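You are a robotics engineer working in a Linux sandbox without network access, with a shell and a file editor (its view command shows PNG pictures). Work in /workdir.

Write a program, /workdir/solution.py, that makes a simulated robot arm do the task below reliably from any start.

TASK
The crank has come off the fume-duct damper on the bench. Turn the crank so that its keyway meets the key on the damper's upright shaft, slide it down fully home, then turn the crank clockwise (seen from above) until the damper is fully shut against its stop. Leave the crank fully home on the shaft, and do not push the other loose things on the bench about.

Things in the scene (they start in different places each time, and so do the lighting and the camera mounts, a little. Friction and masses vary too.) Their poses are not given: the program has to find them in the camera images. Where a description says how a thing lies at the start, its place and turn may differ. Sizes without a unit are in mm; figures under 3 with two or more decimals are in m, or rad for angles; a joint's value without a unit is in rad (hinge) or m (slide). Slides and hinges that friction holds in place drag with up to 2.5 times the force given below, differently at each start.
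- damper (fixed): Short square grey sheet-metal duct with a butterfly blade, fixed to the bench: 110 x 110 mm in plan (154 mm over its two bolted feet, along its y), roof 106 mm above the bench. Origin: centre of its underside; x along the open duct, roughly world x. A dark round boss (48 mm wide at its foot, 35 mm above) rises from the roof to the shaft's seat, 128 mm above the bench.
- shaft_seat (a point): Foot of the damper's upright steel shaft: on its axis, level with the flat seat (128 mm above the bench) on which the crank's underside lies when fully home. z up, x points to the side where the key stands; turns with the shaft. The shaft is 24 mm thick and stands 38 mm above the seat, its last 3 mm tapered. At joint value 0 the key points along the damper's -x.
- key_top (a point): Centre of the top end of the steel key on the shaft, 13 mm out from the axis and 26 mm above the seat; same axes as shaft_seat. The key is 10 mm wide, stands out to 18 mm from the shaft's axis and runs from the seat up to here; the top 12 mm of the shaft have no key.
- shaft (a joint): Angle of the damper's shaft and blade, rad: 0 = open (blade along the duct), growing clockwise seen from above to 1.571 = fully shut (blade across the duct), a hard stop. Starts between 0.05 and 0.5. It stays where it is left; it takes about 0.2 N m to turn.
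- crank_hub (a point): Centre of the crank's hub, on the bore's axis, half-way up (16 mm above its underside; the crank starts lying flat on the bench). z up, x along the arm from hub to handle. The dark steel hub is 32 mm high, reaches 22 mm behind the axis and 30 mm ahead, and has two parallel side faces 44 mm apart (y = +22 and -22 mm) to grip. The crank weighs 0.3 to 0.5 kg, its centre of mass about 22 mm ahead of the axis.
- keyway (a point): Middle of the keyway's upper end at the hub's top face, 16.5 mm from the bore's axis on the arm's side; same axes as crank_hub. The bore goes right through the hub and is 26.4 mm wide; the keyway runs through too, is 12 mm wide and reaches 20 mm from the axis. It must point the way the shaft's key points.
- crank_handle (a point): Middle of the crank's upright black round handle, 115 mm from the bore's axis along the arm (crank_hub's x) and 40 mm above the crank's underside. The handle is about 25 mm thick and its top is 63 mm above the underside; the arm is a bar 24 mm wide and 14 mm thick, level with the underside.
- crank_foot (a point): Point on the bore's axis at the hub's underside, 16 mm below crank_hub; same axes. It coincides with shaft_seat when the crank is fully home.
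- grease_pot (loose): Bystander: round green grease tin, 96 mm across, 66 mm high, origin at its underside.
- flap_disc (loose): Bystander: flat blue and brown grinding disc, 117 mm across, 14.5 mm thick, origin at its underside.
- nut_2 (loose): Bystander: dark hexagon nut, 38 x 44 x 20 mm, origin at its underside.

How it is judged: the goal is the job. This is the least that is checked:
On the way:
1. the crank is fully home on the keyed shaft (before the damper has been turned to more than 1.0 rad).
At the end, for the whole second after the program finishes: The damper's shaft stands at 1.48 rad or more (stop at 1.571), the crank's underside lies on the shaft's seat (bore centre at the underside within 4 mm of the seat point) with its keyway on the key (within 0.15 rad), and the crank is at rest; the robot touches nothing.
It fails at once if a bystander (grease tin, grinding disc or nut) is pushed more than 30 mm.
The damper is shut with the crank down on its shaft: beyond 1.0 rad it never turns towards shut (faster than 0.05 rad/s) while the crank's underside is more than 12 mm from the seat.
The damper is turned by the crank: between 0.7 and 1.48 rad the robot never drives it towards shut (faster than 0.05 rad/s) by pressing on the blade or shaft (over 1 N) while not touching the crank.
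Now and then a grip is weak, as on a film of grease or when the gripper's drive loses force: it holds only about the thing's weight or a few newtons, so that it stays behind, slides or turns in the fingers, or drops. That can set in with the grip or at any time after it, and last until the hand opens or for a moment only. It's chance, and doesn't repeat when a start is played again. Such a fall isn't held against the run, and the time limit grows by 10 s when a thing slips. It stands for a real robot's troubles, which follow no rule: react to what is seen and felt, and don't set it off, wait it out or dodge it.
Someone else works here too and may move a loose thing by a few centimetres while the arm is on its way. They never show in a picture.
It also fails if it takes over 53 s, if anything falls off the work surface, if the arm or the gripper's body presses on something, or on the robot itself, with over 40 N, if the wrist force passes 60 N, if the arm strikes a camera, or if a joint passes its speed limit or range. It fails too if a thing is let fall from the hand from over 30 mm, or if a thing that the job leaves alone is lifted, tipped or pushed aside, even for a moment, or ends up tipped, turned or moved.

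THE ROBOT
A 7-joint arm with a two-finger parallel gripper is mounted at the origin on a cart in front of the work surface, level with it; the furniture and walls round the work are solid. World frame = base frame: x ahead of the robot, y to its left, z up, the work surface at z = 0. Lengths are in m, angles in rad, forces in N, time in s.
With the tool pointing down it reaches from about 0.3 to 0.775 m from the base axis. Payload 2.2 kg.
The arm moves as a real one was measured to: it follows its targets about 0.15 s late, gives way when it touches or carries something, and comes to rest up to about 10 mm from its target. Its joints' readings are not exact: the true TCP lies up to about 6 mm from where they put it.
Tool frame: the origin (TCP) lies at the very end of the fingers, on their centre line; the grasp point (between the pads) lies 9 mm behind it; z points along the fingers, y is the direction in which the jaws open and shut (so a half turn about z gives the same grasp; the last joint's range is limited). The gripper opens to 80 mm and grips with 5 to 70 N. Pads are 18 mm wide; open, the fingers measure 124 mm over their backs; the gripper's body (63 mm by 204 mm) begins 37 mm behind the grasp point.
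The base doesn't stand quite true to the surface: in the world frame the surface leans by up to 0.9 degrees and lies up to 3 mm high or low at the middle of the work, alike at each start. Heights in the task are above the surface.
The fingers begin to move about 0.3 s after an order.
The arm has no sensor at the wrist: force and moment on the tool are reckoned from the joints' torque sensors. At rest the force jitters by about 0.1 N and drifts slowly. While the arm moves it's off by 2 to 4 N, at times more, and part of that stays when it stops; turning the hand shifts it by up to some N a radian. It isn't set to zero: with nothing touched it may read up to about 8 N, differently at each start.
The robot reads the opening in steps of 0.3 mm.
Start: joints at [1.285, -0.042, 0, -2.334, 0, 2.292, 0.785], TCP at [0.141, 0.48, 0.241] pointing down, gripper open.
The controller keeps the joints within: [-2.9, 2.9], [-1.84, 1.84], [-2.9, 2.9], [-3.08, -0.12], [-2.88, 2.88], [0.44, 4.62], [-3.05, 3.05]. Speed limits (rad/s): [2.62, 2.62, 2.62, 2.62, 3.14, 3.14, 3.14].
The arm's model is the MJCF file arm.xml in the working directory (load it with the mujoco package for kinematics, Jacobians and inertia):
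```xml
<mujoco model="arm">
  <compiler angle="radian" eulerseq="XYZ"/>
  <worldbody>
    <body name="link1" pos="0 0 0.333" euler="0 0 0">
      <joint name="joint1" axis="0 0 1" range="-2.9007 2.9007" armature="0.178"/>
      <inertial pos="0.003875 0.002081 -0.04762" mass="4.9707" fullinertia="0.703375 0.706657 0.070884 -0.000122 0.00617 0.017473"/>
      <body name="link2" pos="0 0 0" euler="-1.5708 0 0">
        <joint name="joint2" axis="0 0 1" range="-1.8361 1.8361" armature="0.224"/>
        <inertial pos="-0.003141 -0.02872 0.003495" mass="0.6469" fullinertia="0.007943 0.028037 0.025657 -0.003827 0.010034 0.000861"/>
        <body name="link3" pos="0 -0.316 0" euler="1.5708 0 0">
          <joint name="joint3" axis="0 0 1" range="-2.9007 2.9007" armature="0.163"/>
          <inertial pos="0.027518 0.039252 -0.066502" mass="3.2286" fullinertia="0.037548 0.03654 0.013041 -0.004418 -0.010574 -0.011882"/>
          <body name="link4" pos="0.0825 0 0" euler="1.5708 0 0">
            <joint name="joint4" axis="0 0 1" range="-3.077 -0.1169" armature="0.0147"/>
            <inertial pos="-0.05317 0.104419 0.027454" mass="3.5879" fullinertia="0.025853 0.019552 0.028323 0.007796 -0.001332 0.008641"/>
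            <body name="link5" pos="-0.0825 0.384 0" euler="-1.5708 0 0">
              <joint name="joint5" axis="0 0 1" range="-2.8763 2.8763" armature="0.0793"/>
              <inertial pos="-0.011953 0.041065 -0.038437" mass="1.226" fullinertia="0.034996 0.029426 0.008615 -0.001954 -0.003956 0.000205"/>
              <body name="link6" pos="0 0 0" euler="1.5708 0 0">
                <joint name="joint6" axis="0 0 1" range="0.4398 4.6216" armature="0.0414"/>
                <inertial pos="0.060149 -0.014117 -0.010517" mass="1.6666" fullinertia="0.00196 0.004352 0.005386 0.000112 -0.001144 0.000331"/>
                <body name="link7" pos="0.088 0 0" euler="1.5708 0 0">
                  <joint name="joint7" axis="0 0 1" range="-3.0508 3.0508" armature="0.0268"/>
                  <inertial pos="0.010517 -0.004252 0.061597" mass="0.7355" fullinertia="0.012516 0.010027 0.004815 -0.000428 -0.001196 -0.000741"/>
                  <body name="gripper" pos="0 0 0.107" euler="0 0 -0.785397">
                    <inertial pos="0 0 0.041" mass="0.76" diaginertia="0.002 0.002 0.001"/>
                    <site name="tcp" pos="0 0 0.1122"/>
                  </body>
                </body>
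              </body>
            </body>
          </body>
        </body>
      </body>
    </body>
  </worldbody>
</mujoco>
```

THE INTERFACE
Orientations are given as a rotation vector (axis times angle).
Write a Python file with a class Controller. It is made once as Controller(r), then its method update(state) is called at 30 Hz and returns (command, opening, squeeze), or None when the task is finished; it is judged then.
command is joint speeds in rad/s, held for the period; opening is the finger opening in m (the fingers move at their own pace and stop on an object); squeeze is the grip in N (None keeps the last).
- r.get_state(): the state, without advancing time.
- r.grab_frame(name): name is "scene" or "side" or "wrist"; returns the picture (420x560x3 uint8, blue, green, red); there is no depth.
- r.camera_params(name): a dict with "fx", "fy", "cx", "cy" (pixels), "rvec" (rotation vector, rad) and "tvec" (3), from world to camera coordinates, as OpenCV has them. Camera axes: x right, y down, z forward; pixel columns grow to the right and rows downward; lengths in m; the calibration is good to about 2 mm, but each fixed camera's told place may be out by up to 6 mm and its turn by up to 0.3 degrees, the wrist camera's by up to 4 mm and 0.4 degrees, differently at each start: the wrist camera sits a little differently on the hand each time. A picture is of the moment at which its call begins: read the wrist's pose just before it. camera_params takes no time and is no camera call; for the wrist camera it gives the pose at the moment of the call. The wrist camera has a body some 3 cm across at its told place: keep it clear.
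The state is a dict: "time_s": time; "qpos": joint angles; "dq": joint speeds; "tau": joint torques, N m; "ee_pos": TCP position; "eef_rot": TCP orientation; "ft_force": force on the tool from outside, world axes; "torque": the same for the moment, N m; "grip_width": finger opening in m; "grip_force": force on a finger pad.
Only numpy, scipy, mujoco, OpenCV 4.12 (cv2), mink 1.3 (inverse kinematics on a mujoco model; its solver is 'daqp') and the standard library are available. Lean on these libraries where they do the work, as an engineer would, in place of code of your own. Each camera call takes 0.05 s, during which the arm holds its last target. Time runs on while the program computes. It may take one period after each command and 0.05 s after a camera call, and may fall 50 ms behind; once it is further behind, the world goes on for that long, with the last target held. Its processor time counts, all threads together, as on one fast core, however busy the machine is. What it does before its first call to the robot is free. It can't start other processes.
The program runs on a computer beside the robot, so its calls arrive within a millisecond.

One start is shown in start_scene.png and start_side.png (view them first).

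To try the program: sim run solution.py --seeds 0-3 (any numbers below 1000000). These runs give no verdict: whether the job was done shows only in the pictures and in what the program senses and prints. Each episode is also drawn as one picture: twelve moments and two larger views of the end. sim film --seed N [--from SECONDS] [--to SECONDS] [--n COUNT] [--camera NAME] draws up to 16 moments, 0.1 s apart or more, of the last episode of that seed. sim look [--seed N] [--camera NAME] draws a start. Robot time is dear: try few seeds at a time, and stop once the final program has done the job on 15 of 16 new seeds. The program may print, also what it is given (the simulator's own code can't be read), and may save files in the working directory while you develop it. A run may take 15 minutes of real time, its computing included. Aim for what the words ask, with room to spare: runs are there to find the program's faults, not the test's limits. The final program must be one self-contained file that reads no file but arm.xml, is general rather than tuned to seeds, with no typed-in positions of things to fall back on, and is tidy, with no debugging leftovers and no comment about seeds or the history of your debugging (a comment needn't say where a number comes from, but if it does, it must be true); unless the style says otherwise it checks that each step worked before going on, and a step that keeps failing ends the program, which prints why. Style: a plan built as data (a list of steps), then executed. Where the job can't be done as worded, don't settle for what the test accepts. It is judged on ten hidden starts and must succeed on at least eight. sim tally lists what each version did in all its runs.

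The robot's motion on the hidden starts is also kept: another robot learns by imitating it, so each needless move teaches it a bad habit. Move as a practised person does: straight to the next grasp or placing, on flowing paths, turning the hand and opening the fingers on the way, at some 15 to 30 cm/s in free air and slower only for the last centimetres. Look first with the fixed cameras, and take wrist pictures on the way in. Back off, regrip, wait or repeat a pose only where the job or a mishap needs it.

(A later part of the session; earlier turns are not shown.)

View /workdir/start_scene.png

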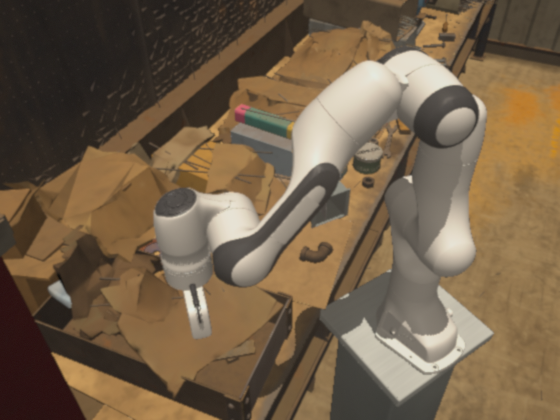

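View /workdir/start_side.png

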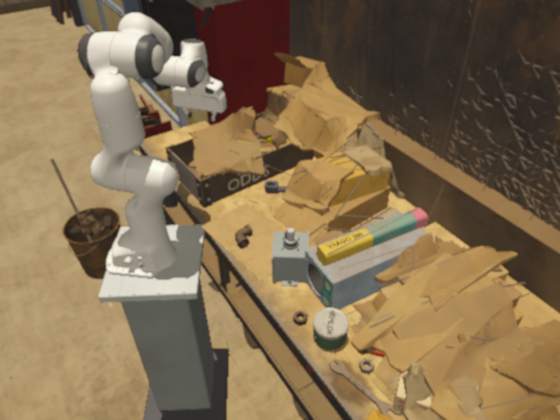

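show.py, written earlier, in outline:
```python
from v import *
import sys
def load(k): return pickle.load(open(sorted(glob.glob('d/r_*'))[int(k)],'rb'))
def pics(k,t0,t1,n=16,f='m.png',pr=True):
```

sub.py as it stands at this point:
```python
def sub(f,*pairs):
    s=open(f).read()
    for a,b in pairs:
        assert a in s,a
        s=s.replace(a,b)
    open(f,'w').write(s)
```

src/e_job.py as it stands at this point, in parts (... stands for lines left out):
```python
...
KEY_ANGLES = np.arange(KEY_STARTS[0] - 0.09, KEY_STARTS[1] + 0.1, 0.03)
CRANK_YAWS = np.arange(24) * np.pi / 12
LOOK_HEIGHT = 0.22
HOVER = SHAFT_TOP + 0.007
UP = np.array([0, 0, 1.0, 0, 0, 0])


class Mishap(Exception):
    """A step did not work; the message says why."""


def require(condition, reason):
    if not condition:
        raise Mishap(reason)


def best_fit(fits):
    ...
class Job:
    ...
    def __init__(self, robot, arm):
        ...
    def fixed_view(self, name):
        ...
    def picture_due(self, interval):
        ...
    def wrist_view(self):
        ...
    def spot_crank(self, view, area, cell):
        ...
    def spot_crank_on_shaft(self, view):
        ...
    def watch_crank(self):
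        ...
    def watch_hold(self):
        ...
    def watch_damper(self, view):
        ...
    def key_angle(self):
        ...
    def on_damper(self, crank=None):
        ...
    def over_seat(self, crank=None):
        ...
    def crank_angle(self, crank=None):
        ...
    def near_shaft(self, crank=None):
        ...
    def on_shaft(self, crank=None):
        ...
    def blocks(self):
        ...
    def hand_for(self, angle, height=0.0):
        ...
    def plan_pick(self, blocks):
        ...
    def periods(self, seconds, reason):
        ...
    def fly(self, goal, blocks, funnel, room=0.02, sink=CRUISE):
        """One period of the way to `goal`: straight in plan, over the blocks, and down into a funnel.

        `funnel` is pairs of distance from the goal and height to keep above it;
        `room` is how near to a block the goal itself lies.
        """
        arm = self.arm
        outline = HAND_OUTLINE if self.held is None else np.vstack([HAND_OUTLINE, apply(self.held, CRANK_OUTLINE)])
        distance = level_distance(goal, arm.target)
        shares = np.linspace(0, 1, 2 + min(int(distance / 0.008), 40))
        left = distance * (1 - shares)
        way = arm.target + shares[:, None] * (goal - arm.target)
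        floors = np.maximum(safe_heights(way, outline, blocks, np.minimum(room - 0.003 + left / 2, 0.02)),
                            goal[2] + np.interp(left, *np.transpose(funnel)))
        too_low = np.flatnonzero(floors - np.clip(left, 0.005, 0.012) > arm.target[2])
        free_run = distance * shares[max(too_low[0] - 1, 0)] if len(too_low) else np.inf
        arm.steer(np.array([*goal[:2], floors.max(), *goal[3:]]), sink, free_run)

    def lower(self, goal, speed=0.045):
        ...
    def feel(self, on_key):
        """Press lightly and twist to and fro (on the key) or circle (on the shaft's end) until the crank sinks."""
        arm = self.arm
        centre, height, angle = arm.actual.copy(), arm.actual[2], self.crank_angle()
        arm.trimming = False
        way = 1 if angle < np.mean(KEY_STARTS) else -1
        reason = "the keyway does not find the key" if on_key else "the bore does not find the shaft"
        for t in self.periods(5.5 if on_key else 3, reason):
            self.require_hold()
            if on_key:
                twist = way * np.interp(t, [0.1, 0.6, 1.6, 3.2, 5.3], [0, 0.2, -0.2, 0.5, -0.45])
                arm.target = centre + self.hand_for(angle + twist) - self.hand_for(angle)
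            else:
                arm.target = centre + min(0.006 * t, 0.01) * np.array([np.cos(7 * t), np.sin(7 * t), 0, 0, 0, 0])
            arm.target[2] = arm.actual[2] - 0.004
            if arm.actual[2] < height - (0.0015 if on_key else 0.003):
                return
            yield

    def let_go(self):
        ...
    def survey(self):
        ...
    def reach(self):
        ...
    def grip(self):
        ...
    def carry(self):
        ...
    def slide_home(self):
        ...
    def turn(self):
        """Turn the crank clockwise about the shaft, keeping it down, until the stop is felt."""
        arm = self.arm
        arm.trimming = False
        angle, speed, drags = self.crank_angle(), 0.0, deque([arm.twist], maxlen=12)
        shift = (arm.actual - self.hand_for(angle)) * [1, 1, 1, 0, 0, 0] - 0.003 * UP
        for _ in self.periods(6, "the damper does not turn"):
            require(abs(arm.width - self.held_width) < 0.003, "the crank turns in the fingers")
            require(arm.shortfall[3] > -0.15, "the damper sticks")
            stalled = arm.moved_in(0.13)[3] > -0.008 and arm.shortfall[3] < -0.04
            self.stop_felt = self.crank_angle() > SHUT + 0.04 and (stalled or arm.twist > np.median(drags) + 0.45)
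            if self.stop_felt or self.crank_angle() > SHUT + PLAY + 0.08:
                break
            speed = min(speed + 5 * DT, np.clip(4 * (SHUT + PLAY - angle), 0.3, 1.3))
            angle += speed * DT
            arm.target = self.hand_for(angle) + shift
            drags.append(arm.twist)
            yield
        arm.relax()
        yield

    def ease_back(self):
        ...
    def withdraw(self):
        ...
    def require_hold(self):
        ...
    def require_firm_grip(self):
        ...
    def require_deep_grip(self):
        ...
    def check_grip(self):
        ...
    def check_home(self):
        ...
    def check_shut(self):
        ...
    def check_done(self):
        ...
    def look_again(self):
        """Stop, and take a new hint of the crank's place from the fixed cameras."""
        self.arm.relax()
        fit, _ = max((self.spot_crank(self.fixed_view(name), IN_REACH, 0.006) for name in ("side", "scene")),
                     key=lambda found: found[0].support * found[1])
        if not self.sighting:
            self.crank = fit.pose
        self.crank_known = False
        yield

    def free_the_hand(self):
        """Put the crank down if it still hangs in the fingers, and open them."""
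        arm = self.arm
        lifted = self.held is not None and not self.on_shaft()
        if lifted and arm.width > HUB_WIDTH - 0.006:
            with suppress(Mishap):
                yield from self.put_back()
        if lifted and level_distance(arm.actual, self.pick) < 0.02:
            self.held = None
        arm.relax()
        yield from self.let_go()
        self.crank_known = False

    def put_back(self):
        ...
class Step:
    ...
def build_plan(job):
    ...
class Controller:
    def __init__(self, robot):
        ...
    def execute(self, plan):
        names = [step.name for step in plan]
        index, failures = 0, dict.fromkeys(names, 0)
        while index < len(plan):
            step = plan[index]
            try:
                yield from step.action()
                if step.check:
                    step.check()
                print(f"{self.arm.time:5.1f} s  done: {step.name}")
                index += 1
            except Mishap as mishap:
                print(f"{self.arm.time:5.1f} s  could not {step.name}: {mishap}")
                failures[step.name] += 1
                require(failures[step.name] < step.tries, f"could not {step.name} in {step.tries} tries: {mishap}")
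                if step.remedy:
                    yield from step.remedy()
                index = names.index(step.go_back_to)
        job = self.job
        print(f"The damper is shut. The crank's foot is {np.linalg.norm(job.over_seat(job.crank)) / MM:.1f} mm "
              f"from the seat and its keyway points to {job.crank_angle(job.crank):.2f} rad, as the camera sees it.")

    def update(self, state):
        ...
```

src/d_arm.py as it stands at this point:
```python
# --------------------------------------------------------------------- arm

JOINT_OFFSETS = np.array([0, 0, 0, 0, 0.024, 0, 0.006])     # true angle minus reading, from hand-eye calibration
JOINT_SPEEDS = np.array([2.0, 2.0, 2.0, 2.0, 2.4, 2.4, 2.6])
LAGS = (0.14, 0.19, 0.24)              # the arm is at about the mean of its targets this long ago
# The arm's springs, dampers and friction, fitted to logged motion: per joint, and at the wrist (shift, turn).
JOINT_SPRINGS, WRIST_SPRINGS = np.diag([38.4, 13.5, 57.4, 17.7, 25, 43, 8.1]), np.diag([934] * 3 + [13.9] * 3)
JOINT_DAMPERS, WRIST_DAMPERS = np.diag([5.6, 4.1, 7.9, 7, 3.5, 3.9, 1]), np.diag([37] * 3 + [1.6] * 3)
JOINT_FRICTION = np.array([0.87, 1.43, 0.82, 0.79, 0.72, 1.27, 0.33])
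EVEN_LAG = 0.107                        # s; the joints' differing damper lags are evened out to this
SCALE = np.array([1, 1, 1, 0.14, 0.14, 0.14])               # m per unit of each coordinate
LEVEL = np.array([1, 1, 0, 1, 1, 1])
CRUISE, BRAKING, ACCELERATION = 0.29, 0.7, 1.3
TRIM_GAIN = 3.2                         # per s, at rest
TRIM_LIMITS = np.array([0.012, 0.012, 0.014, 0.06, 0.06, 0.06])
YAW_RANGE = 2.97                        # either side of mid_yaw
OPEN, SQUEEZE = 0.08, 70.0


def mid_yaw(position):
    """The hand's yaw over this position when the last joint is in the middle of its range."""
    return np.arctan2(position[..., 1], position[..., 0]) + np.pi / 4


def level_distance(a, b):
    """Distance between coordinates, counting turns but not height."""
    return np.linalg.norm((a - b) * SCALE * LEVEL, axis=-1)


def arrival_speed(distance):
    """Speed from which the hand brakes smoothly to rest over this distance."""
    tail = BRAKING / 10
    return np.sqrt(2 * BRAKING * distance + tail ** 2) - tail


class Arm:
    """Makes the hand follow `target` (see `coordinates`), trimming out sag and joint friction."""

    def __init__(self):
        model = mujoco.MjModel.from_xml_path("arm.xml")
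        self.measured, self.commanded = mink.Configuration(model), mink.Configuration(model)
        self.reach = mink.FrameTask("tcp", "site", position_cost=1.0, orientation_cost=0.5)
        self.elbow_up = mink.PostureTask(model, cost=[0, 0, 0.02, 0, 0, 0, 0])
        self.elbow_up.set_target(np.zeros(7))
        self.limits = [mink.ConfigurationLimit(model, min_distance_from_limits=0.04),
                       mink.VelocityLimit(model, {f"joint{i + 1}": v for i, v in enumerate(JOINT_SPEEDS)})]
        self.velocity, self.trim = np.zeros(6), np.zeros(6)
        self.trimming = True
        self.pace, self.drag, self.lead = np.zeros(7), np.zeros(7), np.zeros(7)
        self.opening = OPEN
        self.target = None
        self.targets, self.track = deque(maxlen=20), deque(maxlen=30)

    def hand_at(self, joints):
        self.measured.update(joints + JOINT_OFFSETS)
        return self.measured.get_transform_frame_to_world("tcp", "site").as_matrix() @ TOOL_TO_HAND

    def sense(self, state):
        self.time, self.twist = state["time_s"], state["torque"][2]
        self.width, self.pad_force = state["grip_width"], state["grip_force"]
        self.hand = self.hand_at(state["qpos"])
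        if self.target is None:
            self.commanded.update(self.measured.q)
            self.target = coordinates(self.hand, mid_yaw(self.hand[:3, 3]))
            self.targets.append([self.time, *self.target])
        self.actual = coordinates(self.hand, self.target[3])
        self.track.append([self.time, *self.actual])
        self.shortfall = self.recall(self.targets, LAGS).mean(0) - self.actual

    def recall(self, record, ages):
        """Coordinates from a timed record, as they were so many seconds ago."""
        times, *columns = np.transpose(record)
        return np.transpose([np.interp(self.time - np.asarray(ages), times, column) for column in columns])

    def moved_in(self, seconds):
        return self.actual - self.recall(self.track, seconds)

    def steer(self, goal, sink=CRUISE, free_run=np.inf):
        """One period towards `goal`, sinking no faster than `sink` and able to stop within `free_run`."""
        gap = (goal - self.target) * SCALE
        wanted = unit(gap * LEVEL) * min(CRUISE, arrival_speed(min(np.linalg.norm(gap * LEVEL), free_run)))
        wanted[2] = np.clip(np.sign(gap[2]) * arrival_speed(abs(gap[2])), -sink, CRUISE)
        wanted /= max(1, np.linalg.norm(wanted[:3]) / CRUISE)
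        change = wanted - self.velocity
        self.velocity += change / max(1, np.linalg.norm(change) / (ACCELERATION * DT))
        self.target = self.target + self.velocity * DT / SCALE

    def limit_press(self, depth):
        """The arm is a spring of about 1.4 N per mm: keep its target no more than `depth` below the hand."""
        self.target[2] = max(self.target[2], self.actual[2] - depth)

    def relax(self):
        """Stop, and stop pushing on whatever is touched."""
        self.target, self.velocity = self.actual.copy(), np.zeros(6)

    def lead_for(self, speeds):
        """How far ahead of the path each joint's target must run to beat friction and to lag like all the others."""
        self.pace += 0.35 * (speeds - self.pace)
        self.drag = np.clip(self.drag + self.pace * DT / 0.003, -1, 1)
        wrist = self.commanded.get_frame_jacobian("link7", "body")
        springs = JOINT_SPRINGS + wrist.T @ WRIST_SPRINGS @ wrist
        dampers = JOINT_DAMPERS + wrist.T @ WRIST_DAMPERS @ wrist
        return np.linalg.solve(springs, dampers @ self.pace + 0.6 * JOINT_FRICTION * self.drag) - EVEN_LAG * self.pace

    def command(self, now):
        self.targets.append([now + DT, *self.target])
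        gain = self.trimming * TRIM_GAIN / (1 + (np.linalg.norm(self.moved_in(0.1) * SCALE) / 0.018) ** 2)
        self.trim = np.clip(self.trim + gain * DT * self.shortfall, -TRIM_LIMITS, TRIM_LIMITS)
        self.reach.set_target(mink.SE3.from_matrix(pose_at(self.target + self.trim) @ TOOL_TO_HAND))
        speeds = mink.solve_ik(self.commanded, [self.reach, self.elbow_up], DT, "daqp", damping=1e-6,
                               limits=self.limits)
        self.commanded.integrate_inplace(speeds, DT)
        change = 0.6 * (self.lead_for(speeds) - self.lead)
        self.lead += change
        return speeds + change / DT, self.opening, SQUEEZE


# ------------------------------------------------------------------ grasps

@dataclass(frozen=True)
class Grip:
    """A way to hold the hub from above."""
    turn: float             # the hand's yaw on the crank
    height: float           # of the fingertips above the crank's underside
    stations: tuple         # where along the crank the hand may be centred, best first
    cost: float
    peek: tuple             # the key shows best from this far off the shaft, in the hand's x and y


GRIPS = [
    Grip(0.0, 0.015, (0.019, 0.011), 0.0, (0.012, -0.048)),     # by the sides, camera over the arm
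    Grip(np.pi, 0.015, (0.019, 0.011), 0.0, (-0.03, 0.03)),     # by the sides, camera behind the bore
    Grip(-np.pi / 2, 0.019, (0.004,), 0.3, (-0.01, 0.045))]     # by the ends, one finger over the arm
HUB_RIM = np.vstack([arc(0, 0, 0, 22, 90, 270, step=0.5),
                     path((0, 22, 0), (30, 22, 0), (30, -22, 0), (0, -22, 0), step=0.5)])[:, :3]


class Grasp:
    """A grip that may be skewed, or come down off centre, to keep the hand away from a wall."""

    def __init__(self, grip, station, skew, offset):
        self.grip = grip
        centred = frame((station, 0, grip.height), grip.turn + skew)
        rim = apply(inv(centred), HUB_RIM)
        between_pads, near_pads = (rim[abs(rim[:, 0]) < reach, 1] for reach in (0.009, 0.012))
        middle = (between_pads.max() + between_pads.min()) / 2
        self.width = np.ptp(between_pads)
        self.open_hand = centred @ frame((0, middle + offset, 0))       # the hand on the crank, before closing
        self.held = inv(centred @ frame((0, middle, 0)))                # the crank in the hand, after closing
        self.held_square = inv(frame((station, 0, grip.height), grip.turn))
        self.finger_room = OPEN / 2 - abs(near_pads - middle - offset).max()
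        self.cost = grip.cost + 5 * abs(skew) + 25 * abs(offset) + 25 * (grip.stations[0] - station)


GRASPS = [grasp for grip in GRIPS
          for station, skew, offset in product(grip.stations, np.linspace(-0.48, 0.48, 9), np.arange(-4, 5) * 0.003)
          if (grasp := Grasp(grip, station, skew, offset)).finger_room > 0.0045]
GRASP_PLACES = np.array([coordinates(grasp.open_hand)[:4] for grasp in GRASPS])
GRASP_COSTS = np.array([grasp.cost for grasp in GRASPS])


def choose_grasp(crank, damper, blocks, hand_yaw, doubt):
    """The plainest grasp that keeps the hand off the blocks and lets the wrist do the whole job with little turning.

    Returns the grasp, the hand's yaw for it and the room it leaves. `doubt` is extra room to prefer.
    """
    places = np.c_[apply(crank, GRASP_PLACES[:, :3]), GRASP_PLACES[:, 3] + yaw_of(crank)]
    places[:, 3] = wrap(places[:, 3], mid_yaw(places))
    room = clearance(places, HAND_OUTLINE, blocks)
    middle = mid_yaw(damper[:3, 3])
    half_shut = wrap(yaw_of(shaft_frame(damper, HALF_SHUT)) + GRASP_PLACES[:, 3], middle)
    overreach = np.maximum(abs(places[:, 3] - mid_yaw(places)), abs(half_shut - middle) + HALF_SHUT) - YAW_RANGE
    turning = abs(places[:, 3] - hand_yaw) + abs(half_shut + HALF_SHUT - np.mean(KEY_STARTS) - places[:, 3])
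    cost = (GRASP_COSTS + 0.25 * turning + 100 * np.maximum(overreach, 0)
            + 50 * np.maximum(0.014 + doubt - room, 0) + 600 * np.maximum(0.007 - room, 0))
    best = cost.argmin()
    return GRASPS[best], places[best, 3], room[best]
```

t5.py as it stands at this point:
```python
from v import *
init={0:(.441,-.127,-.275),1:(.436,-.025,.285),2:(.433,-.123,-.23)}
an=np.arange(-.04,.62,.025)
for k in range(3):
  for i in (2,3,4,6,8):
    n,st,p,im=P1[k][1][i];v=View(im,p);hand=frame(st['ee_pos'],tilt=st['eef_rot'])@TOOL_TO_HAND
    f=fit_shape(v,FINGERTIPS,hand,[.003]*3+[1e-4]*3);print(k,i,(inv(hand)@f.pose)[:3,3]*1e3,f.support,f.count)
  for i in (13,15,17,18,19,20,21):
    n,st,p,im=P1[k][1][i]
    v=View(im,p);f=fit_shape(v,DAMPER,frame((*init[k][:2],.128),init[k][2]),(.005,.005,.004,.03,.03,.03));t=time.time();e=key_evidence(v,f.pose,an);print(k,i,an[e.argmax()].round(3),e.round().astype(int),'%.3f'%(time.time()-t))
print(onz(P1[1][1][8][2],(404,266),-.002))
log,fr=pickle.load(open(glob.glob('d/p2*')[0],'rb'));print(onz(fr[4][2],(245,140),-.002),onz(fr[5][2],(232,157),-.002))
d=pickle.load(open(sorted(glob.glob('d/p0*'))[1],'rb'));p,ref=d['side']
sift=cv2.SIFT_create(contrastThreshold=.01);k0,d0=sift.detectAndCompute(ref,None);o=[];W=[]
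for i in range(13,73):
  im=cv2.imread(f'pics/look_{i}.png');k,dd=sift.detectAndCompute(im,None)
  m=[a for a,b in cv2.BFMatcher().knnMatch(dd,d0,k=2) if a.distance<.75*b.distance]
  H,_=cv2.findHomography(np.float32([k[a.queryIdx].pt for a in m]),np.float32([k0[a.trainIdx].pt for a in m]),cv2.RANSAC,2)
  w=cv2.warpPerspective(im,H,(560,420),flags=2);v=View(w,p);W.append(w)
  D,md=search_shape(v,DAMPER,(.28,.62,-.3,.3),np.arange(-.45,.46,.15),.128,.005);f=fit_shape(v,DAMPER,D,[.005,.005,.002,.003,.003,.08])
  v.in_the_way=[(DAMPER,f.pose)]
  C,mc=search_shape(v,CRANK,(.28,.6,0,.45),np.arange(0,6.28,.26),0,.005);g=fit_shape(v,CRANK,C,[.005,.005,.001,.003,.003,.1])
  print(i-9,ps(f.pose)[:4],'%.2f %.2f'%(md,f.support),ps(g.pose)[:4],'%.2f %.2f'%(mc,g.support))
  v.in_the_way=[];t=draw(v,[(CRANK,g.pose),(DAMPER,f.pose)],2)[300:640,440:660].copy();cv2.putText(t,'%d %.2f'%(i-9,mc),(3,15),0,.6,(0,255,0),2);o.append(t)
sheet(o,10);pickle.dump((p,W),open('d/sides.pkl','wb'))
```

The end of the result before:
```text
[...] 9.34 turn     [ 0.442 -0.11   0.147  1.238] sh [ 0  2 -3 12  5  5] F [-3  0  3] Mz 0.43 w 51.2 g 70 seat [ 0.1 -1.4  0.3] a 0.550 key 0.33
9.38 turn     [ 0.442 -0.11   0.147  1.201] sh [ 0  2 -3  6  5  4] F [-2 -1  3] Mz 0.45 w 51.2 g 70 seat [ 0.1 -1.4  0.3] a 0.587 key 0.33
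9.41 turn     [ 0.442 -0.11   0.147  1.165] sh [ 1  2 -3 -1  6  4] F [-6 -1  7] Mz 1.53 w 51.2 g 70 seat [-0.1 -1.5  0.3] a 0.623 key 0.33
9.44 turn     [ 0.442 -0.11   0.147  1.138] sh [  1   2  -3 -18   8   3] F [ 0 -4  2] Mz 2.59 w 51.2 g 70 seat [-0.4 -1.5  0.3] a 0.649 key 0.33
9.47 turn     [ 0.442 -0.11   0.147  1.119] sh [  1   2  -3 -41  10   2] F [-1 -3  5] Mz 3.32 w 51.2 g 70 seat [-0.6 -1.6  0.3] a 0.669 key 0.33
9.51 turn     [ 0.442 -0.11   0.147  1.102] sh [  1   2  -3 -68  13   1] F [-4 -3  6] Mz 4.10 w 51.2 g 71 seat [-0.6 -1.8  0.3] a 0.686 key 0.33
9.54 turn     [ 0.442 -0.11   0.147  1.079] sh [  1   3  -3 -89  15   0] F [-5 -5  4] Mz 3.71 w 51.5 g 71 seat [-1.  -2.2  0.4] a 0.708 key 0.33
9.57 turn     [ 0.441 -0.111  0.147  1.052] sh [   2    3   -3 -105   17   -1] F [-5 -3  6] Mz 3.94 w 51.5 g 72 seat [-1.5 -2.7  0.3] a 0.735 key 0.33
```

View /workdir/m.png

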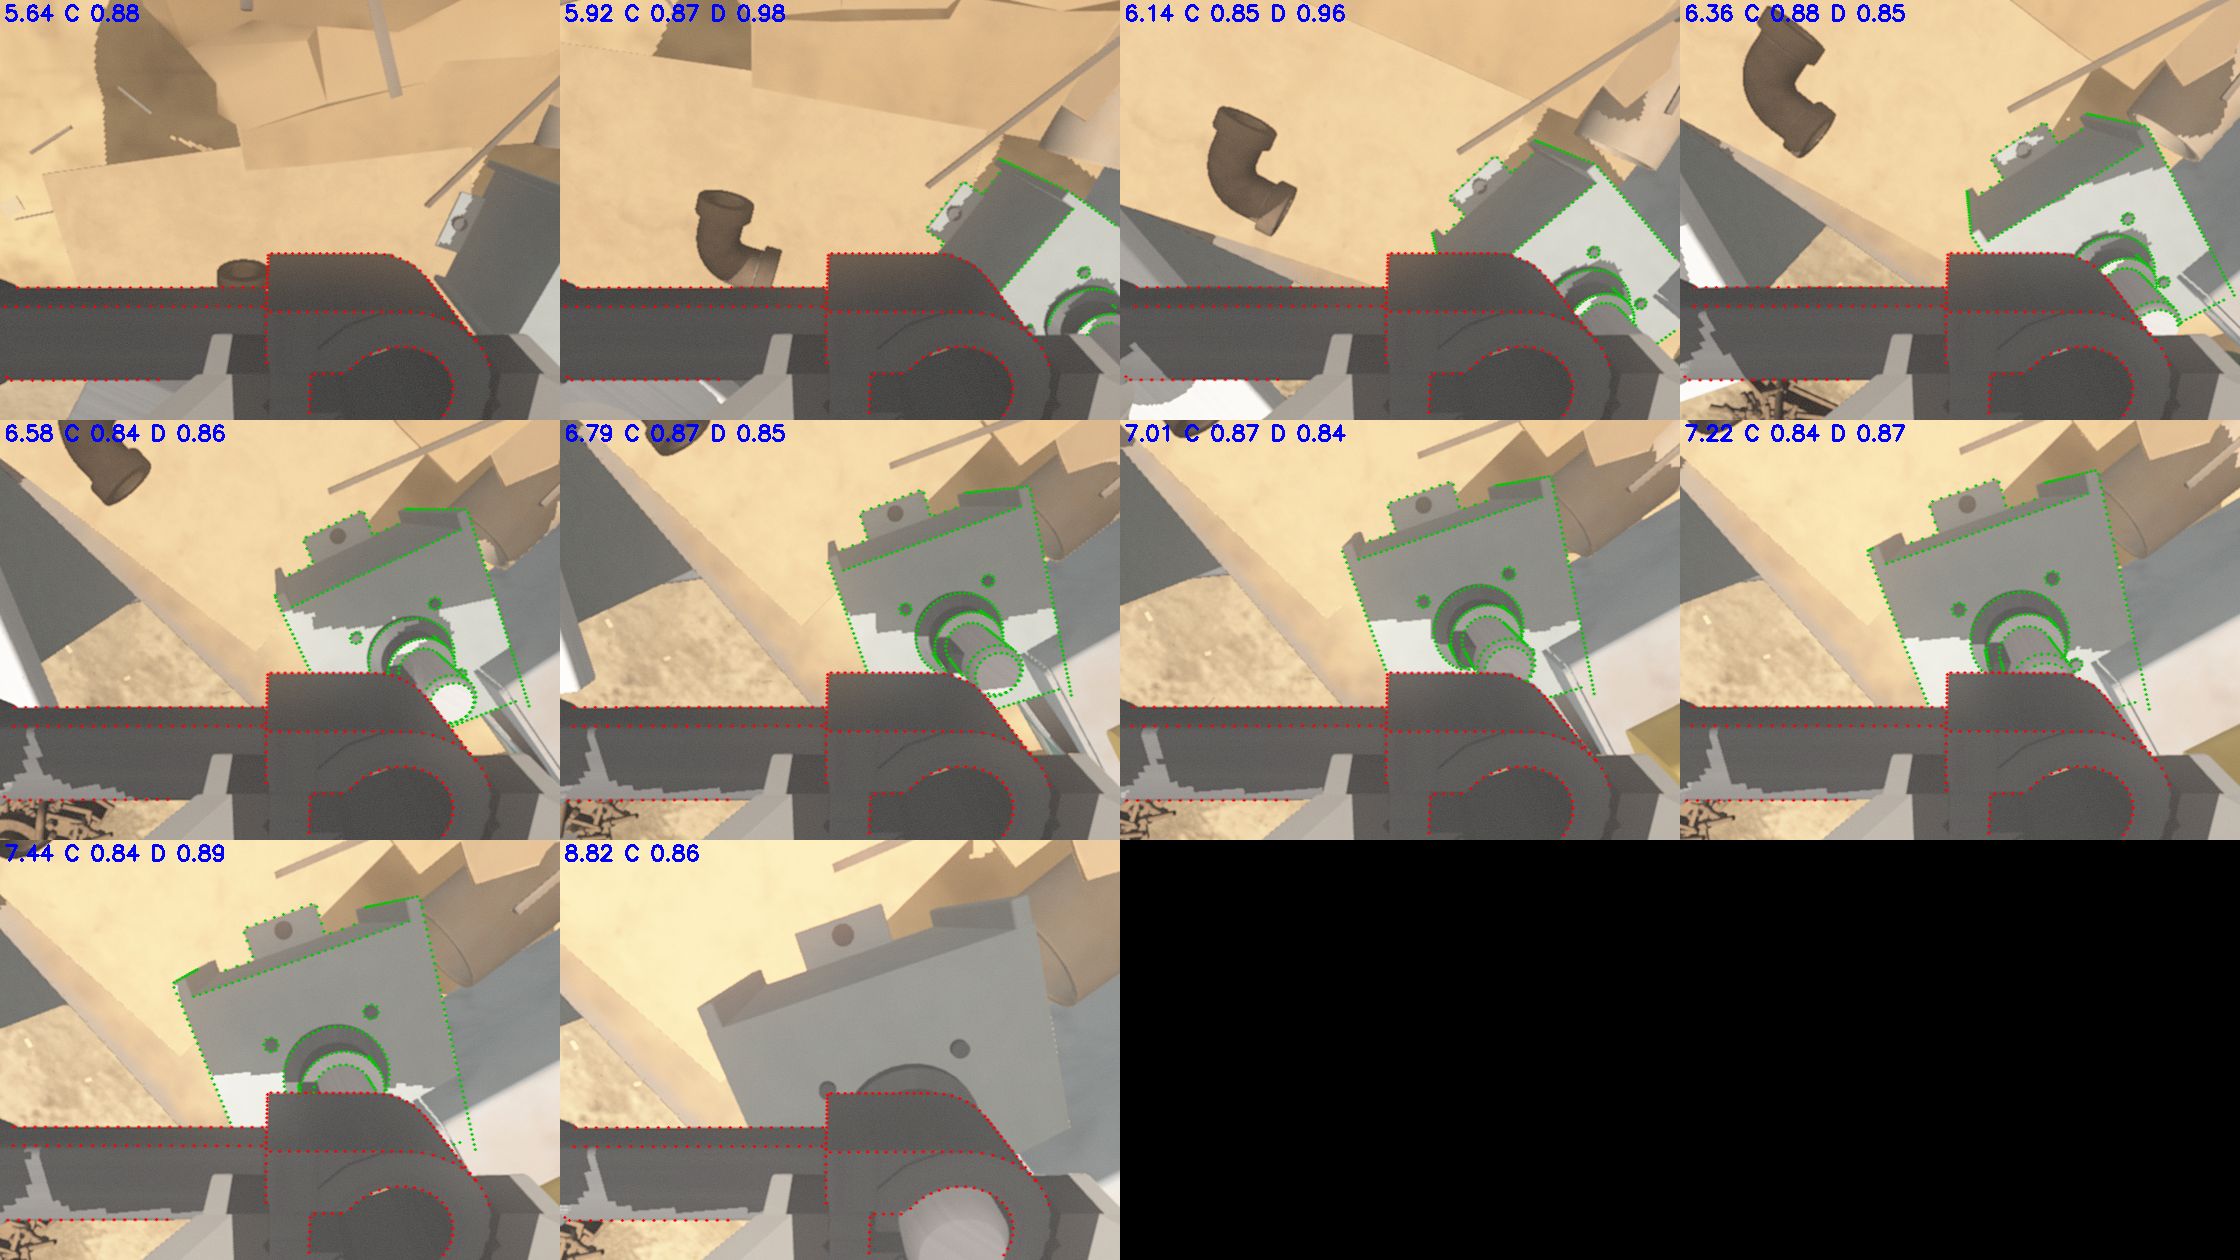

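```bash
cd /workdir; cat > t8.py <<'E'
from show import *
log,fr,fits=load(-1)
def rayf(t,uv):
    i=int(np.argmin([abs(f[1]['time_s']-t) for f in fr]));g=[g for g in fits if g['n']==i and g['shape']=='CRANK'][0];v=View(fr[i][3],fr[i][2]);C=inv(g['cam'])
    return C[:3,3],unit(C[:3,:3]@np.r_[(np.array(uv)-v.centre)/v.focal,1])
A=0;b=0
for t,uv in[(6.58,(470,256)),(6.79,(468,232)),(7.01,(415,225)),(7.44,(415,252))]:
    c,d=rayf(t,uv);M=np.eye(3)-np.outer(d,d);A=A+M;b=b+M@c;print(c+d*(.112-c[2])/d[2],c+d*(.142-c[2])/d[2])
P=np.linalg.solve(A,b);print(P,apply(inv(BENCH_AXES),P))
for k in range(1,len(glob.glob('d/r_*'))):
    log,_,_=load(k);D=log[-1]['damper'];q=apply(inv(D),P);on=[l for l in log if l['ph']=='turn']
    print(k,ps(D)[[0,1,3]],'key %.2f'%log[-1]['key'],'corner r %.3f at shaft angle %.2f'%(np.hypot(*q[:2]),-np.arctan2(q[1],q[0])),'Mz max %.2f'%max(l['st']['torque'][2] for l in on[:-3]))
E
python t8.py; python - <<'E'
from show import *
o=[]
for k in (1,3,6,7,10,12):
    log,fr,fits=load(k);o.append(gam(fr[-1][3]))
sheet(o,3)
E
```

View /workdir/m.png

```text
[ 0.4775 -0.1281  0.112 ] [ 0.465  -0.1116  0.142 ]
[ 0.4841 -0.1252  0.112 ] [ 0.4701 -0.1119  0.142 ]
[ 0.4764 -0.1223  0.112 ] [ 0.4657 -0.1102  0.142 ]
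[ 0.4819 -0.1216  0.112 ] [ 0.4721 -0.1073  0.142 ]
[ 0.4698 -0.1122  0.1379] [ 0.3244 -0.3579  0.1379]
1 [ 0.4408 -0.1239 -0.292 ] key 0.43 corner r 0.031 at shaft angle -0.67 Mz max 0.82
2 [ 0.4385 -0.0218  0.2677] key 0.18 corner r 0.096 at shaft angle 1.51 Mz max 0.30
3 [ 0.4323 -0.1197 -0.2498] key 0.33 corner r 0.038 at shaft angle -0.44 Mz max 0.48
4 [ 0.4274 -0.1288  0.0466] key 0.08 corner r 0.046 at shaft angle -0.32 Mz max 0.39
5 [ 0.4459 -0.0431 -0.1308] key 0.05 corner r 0.073 at shaft angle 1.11 Mz max 0.87
6 [ 0.4264 -0.1589 -0.0213] key 0.46 corner r 0.064 at shaft angle -0.84 Mz max 0.59
7 [ 0.4488 -0.1333 -0.2133] key 0.29 corner r 0.030 at shaft angle -1.00 Mz max 0.62
8 [ 0.4289 -0.0591 -0.0195] key 0.16 corner r 0.067 at shaft angle 0.90 Mz max 1.30
9 [ 0.4388 -0.0429  0.0896] key 0.30 corner r 0.076 at shaft angle 1.24 Mz max 0.11
10 [ 0.434  -0.1341  0.0915] key 0.27 corner r 0.042 at shaft angle -0.46 Mz max 1.16
11 [ 0.4447 -0.0982  0.1191] key 0.08 corner r 0.029 at shaft angle 0.63 Mz max 1.08
12 [ 0.4402 -0.0649  0.0432] key 0.12 corner r 0.056 at shaft angle 1.06 Mz max 0.17
13 [ 0.444  -0.0376 -0.0747] key 0.43 corner r 0.079 at shaft angle 1.16 Mz max 1.06
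14 [ 0.4321 -0.0227 -0.1969] key 0.19 corner r 0.097 at shaft angle 0.98 Mz max 1.31
15 [ 0.4463 -0.1101  0.2128] key 0.33 corner r 0.024 at shaft angle 0.31 Mz max 3.32
```

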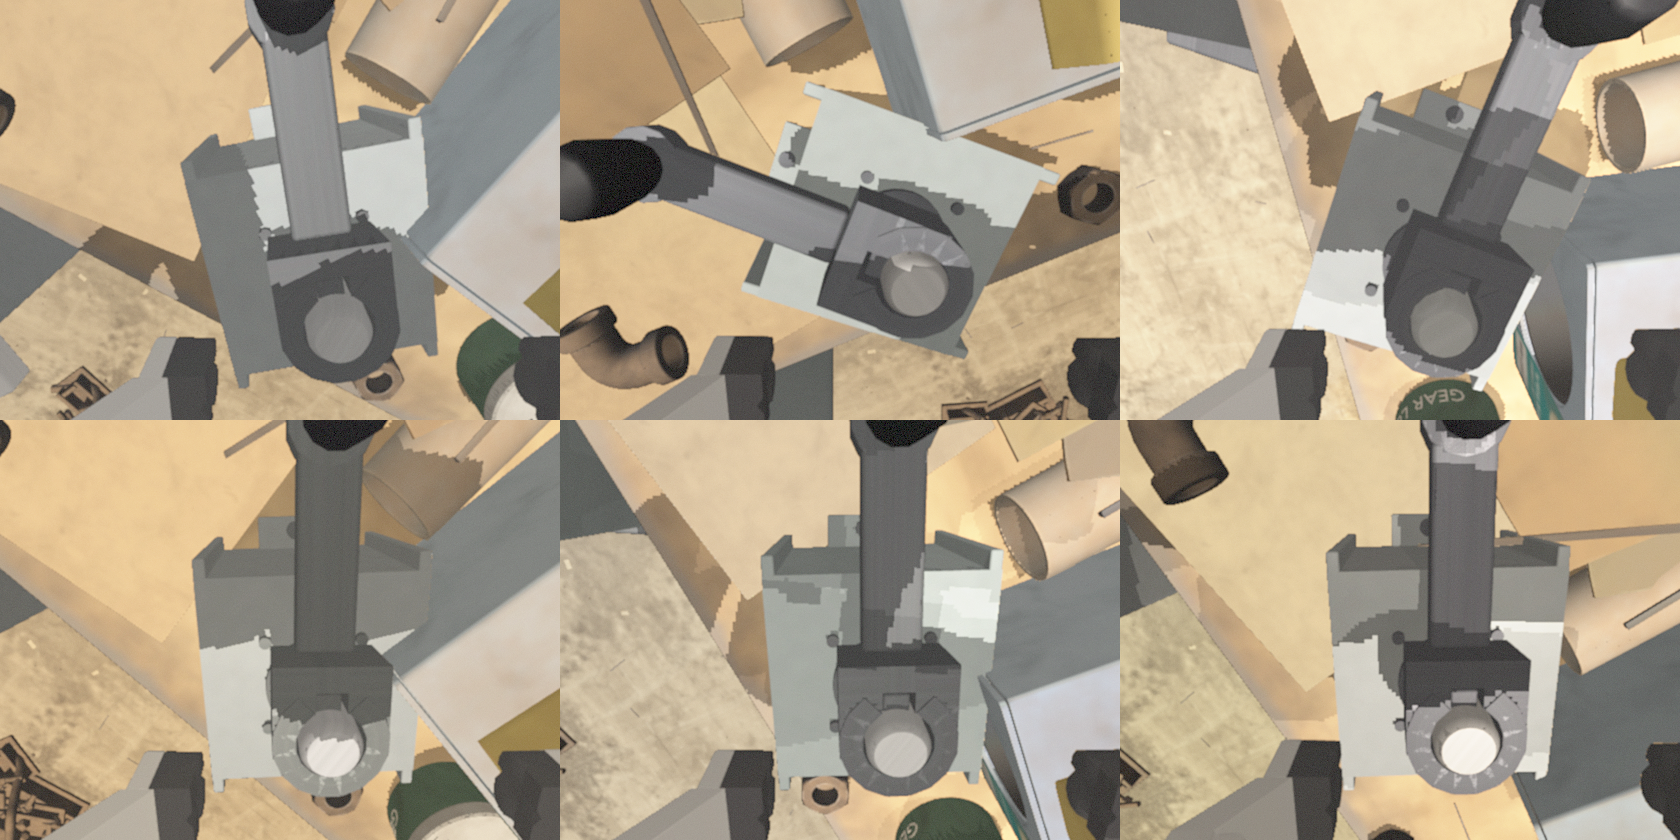

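```bash
cd /workdir; cat > t9.py <<'E'
from show import *
A=0;b=0;rs=[]
for k,uv in[(1,(409,248)),(3,(383,137)),(7,(397,262)),(10,(425,258))]:
    log,fr,fits=load(k);g=fits[-1];v=View(fr[-1][3],fr[-1][2]);C=inv(g['cam']);c,d=C[:3,3],unit(C[:3,:3]@np.r_[(np.array(uv)-v.centre)/v.focal,1])
    M=np.eye(3)-np.outer(d,d);A=A+M;b=b+M@c;rs.append((c,M))
P=np.linalg.solve(A,b);print(P,apply(inv(BENCH_AXES),P),[np.linalg.norm(M@(P-c)).round(4) for c,M in rs])
S=apply(inv(BENCH_AXES),P);box=np.array([block(BENCH_AXES,S[0],1,-.6,S[1],.1)])
def hit(D,a0):
    an=np.arange(a0,1.57,.02);o=[]
    for r in(.04,.045,.05):
        g=np.array([gaps(apply(D@frame(yaw=-a),np.c_[np.linspace(.02,r,12),np.zeros((12,2))]),box).min() for a in an]);o.append('r%.0f: min gap %.1f first %s'%(r*1e3,g.min()*1e3,an[g<.001][:1].round(2)))
    return o
for k in range(1,len(glob.glob('d/r_*'))):
    log,_,_=load(k);print(k,hit(log[-1]['damper'],log[-1]['key']))
log,fr,fits=load(-1);o=[]
for i in (-5,-4,-3,-2):
    i%=len(fr);g=[g for g in fits if g['n']==i][0];v=View(fr[i][3],fr[i][2]);v.from_world=g['cam'];im=cv2.resize(gam(fr[i][3]),None,fx=3,fy=3,interpolation=2)
    cv2.circle(im,tuple(np.int32(v.project(P)*3+1)),5,(0,0,255));o.append(im[450:950,1050:1650])
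sheet(o,2)
E
python t9.py
```

View /workdir/m.png

```text
[ 0.4836 -0.1306  0.1187] [ 0.3254 -0.3809  0.1187] [np.float64(0.0022), np.float64(0.0031), np.float64(0.0065), np.float64(0.0067)]
1 ['r40: min gap 21.8 first []', 'r45: min gap 20.6 first []', 'r50: min gap 19.4 first []']
2 ['r40: min gap 75.3 first []', 'r45: min gap 70.3 first []', 'r50: min gap 65.3 first []']
3 ['r40: min gap 21.1 first []', 'r45: min gap 19.2 first []', 'r50: min gap 17.3 first []']
4 ['r40: min gap 16.3 first []', 'r45: min gap 11.3 first []', 'r50: min gap 6.3 first []']
5 ['r40: min gap 53.5 first []', 'r45: min gap 48.5 first []', 'r50: min gap 43.5 first []']
6 ['r40: min gap 44.6 first []', 'r45: min gap 42.2 first []', 'r50: min gap 39.9 first []']
7 ['r40: min gap 12.3 first []', 'r45: min gap 10.0 first []', 'r50: min gap 7.8 first []']
8 ['r40: min gap 50.0 first []', 'r45: min gap 45.0 first []', 'r50: min gap 40.0 first []']
9 ['r40: min gap 57.7 first []', 'r45: min gap 52.7 first []', 'r50: min gap 47.7 first []']
10 ['r40: min gap 14.4 first []', 'r45: min gap 10.8 first []', 'r50: min gap 7.3 first []']
11 ['r40: min gap 10.6 first []', 'r45: min gap 5.6 first []', 'r50: min gap 0.7 first [0.8]']
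12 ['r40: min gap 38.7 first []', 'r45: min gap 33.7 first []', 'r50: min gap 28.7 first []']
13 ['r40: min gap 59.1 first []', 'r45: min gap 54.1 first []', 'r50: min gap 49.1 first []']
14 ['r40: min gap 78.2 first []', 'r45: min gap 73.2 first []', 'r50: min gap 68.2 first []']
15 ['r40: min gap 2.6 first []', 'r45: min gap -1.5 first [0.59]', 'r50: min gap -5.4 first [0.45]']
```

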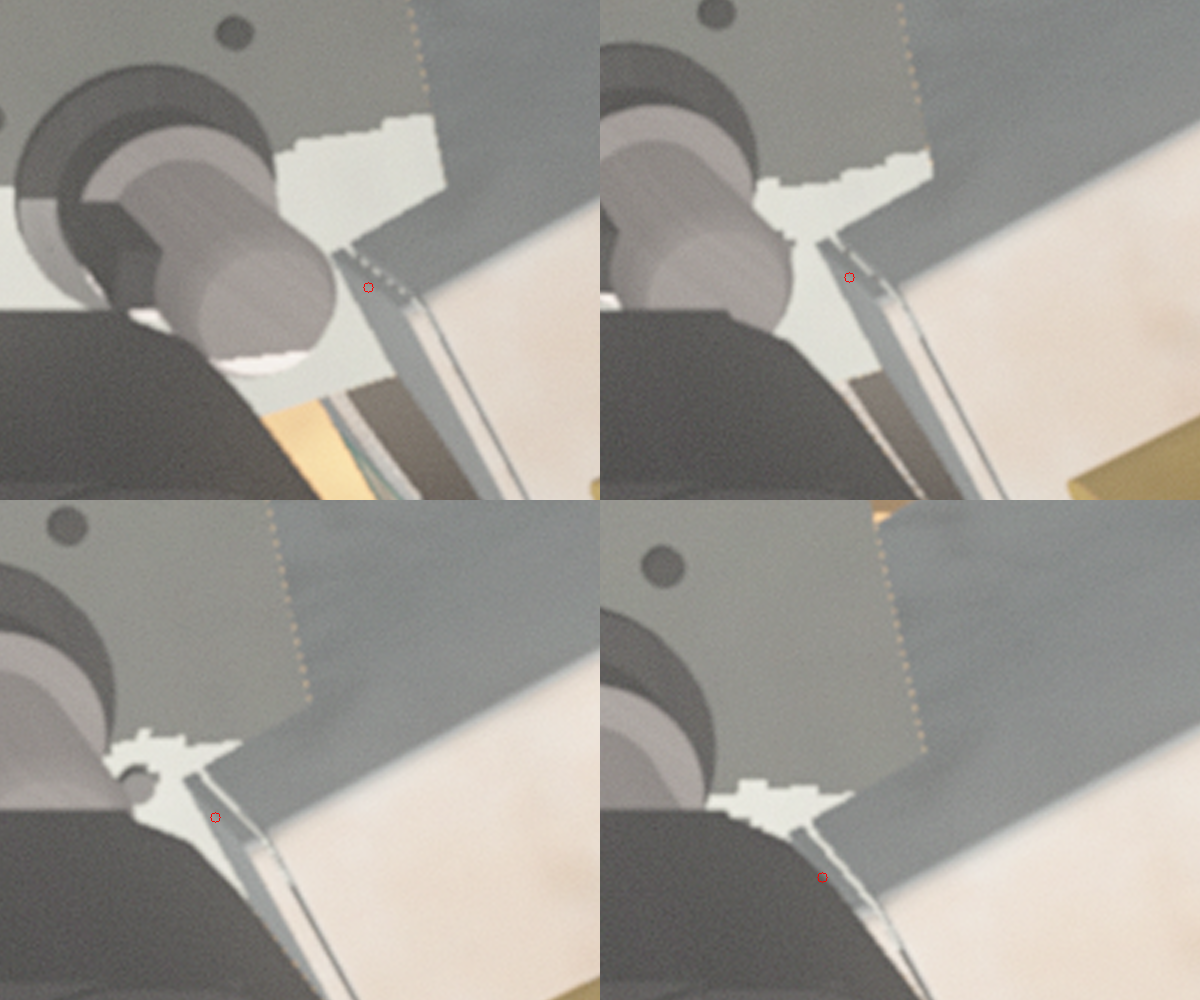

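```bash
cd /workdir; python - <<'E'
from sub import sub
sub('src/e_job.py',
('''def require(condition''','''class DeadEnd(Mishap):
    """A mishap that trying again would not mend."""


def require(condition'''),
('''        arm = self.arm
        arm.trimming = False
        angle, speed, drags = self.crank_angle(), 0.0, deque([arm.twist], maxlen=12)
''','''        arm = self.arm
        arm.trimming = False
        angle, speed, top_speed = self.crank_angle(), 0.0, TURN_SPEED
        unloaded, drags = arm.twist, deque([arm.twist], maxlen=12)
'''),
('''        for _ in self.periods(6, "the damper does not turn"):''','''        for _ in self.periods(8, "the damper does not turn"):'''),
('''            require(arm.shortfall[3] > -0.15, "the damper sticks")
''',''),
('''            speed = min(speed + 5 * DT, np.clip(4 * (SHUT + PLAY - angle), 0.3, 1.3))
''','''            if top_speed > CREEP_SPEED and arm.twist > unloaded + STIFF_TWIST:
                angle, speed, top_speed, creeping_from = self.crank_angle(), 0.0, CREEP_SPEED, t + 0.5
            if t > creeping_from and arm.twist > unloaded + JAM_TWIST:
                raise DeadEnd(f"something blocks the blade at about {self.crank_angle() - PLAY:.2f} rad")
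            speed = min(speed + 5 * DT, np.clip(4 * (SHUT + PLAY - angle), CREEP_SPEED, top_speed))
'''),
("for _ in self.periods(8, \"the damper does not turn\")","for t in self.periods(8, \"the damper does not turn\")"),
("angle, speed, top_speed = self.crank_angle(), 0.0, TURN_SPEED","angle, speed, top_speed, creeping_from = self.crank_angle(), 0.0, TURN_SPEED, np.inf"),
("UP = np","TURN_SPEED, CREEP_SPEED = 1.3, 0.3      # rad/s\nSTIFF_TWIST, JAM_TWIST = 1.2, 2.2       # N m: go on slowly, and do not force it further\nUP = np"),
('''        lifted = self.held is not None and not self.on_shaft()
''','''        arm.relax()
        lifted = self.held is not None and not (self.near_shaft() and self.over_seat()[2] < SHAFT_TOP - 0.004)
'''),
('''                require(failures[step.name] < step.tries, f"could not {step.name} in {step.tries} tries: {mishap}")
                if step.remedy:
                    yield from step.remedy()
''','''                if step.remedy:
                    yield from step.remedy()
                require(failures[step.name] < step.tries and not isinstance(mishap, DeadEnd),
                        f"could not {step.name}: {mishap}")
'''),
('''        """Stop, and stop''' if 0 else '''        """Stop, and take a new hint of the crank's place from the fixed cameras."""''','''        """Stop, and take a new hint of the crank's place from the fixed cameras."""'''))
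sub('src/d_arm.py',('''        """Stop, and stop pushing on whatever is touched."""
        self.target, self.velocity = self.actual.copy(), np.zeros(6)''','''        """Stop pushing on whatever is touched."""
        self.target, self.velocity = self.actual.copy(), np.zeros(6)'''))
E
cat > t10.py <<'E'
from show import *
fr=P1[1][1]
print(tri((fr[0][2],(220+376/4,140+372/4)),(fr[7][2],(140+(1640-880)/4,90+207/4))),tri((fr[0][2],(220+402/4,140+410/4)),(fr[7][2],(140+(1676-880)/4,90+178/4))))
print('grey top corner',tri((fr[0][2],(220+325/4,140+390/4)),(fr[7][2],(140+(1645-880)/4,90+282/4))))
p,W=pickle.load(open('d/sides.pkl','rb'));S=apply(inv(BENCH_AXES),[.483,-.130,0]);box=np.array([block(BENCH_AXES,S[0],1,-.6,S[1],.1)]);rng=np.random.default_rng(0);n=ok=0
for _ in range(3000):
    x,y,w,a0=rng.uniform([.425,-.165,-.3,.05],[.452,-.018,.3,.5]);an=np.arange(a0,1.57,.03);g=gaps(np.stack([x+np.outer(np.cos(w-an),np.linspace(.02,.05,8)),y+np.outer(np.sin(w-an),np.linspace(.02,.05,8))],-1),box).min((1,2))
    if g[0]>.001: n+=1;ok+=g.min()>-.0005
print(1-ok/n)
E
python t10.py; python show.py t 14 8.7 12 4
```

```text
[ 0.5217 -0.1548  0.1743] [ 0.5343 -0.1984  0.1781]
grey top corner [ 0.4871 -0.1337  0.1352]
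0.04734158776402042
8.72 turn     [ 0.419 -0.009  0.141 -0.836] sh [  2   1  -3 -12  -3  11] F [0 3 0] Mz 0.96 w 43.6 g 70 seat [-0.4 -1.8  0.2] a 0.656 key 0.19
8.85 turn     [ 0.421 -0.007  0.141 -1.006] sh [  3   1  -3 -16  -2  12] F [-2  2  0] Mz 0.92 w 43.6 g 70 seat [-0.7 -1.7  0.2] a 0.826 key 0.19
8.98 turn     [ 0.423 -0.009  0.141 -1.185] sh [  4   5  -3 -10  -1  11] F [-1 -3  1] Mz 0.92 w 46.6 g 6 seat [-1.2 -5.2  0. ] a 1.005 key 0.19
9.12 let_go   [ 0.425 -0.008  0.141 -1.341] sh [  5   5  -3 -28   2  10] F [ 2 -9  0] Mz 0.49 w 46.0 g 66 
9.25 let_go   [ 0.424 -0.008  0.141 -1.272] sh [  2   1  -1 -39  11   3] F [ 4 -1 -2] Mz 0.37 w 45.7 g 66 
9.38 let_go   [ 0.424 -0.008  0.141 -1.241] sh [-1 -1  0 12  0  0] F [3 3 0] Mz 0.52 w 49.2 g 0 
9.67 reach    [ 0.425 -0.009  0.142 -1.232] sh [-1  0 -1  3 -1  2] F [3 2 0] Mz 0.46 w 76.2 g 0 
9.94 reach    [ 0.424 -0.009  0.148 -1.23 ] sh [ 0  0  4  2 -1  1] F [2 4 0] Mz 0.67 w 80.0 g 0 
10.18 reach    [ 0.422 -0.009  0.167 -1.23 ] sh [ 1  0  5  1 -1 -3] F [ 3  4 -1] Mz 0.69 w 80.0 g 0 
10.31 reach    [ 0.421 -0.01   0.181 -1.229] sh [ 2  0  4  0 -1  0] F [ 4  3 -1] Mz 0.63 w 80.0 g 0 
10.49 reach    [ 0.423 -0.009  0.198 -1.183] sh [ 0  1 -3 -2 -3  9] F [ 3  3 -1] Mz 0.53 w 80.0 g 0 
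10.62 reach    [ 0.423 -0.009  0.199 -1.139] sh [ 0  2 -7  6 -6 13] F [3 4 0] Mz 0.66 w 80.0 g 0 
10.81 reach    [ 0.424 -0.007  0.183 -1.105] sh [ -1   2 -12  13  -6   8] F [3 3 1] Mz 0.53 w 80.0 g 0 
10.99 reach    [ 0.424 -0.006  0.162 -1.09 ] sh [-2  1 -4  6 -2  0] F [3 4 0] Mz 0.62 w 80.0 g 0 
11.12 reach    [ 0.424 -0.006  0.151 -1.084] sh [-2  0 -1  3 -1 -4] F [2 3 0] Mz 0.61 w 80.0 g 0 
11.31 grip     [ 0.423 -0.006  0.142 -1.08 ] sh [-1  0  1  0  0 -8] F [2 3 0] Mz 0.48 w 80.0 g 0 
11.44 grip     [ 0.422 -0.005  0.14  -1.08 ] sh [ 0  0  2 -1  0 -8] F [3 2 1] Mz 0.40 w 80.0 g 0 
11.57 grip     [ 0.422 -0.005  0.14  -1.08 ] sh [ 0  0  2 -4  0 -6] F [3 3 1] Mz 0.57 w 78.9 g 0 
11.71 grip     [ 0.422 -0.005  0.139 -1.08 ] sh [ 1 -1  2 -4  0 -5] F [3 4 1] Mz 0.63 w 67.5 g 0 
11.84 grip     [ 0.422 -0.005  0.139 -1.08 ] sh [ 1 -1  2 -4  0 -5] F [3 4 1] Mz 0.65 w 54.4 g 0 
11.97 grip     [ 0.422 -0.005  0.139 -1.079] sh [ 0 -1  2 -4  0 -4] F [3 3 2] Mz 0.62 w 43.6 g 70
```

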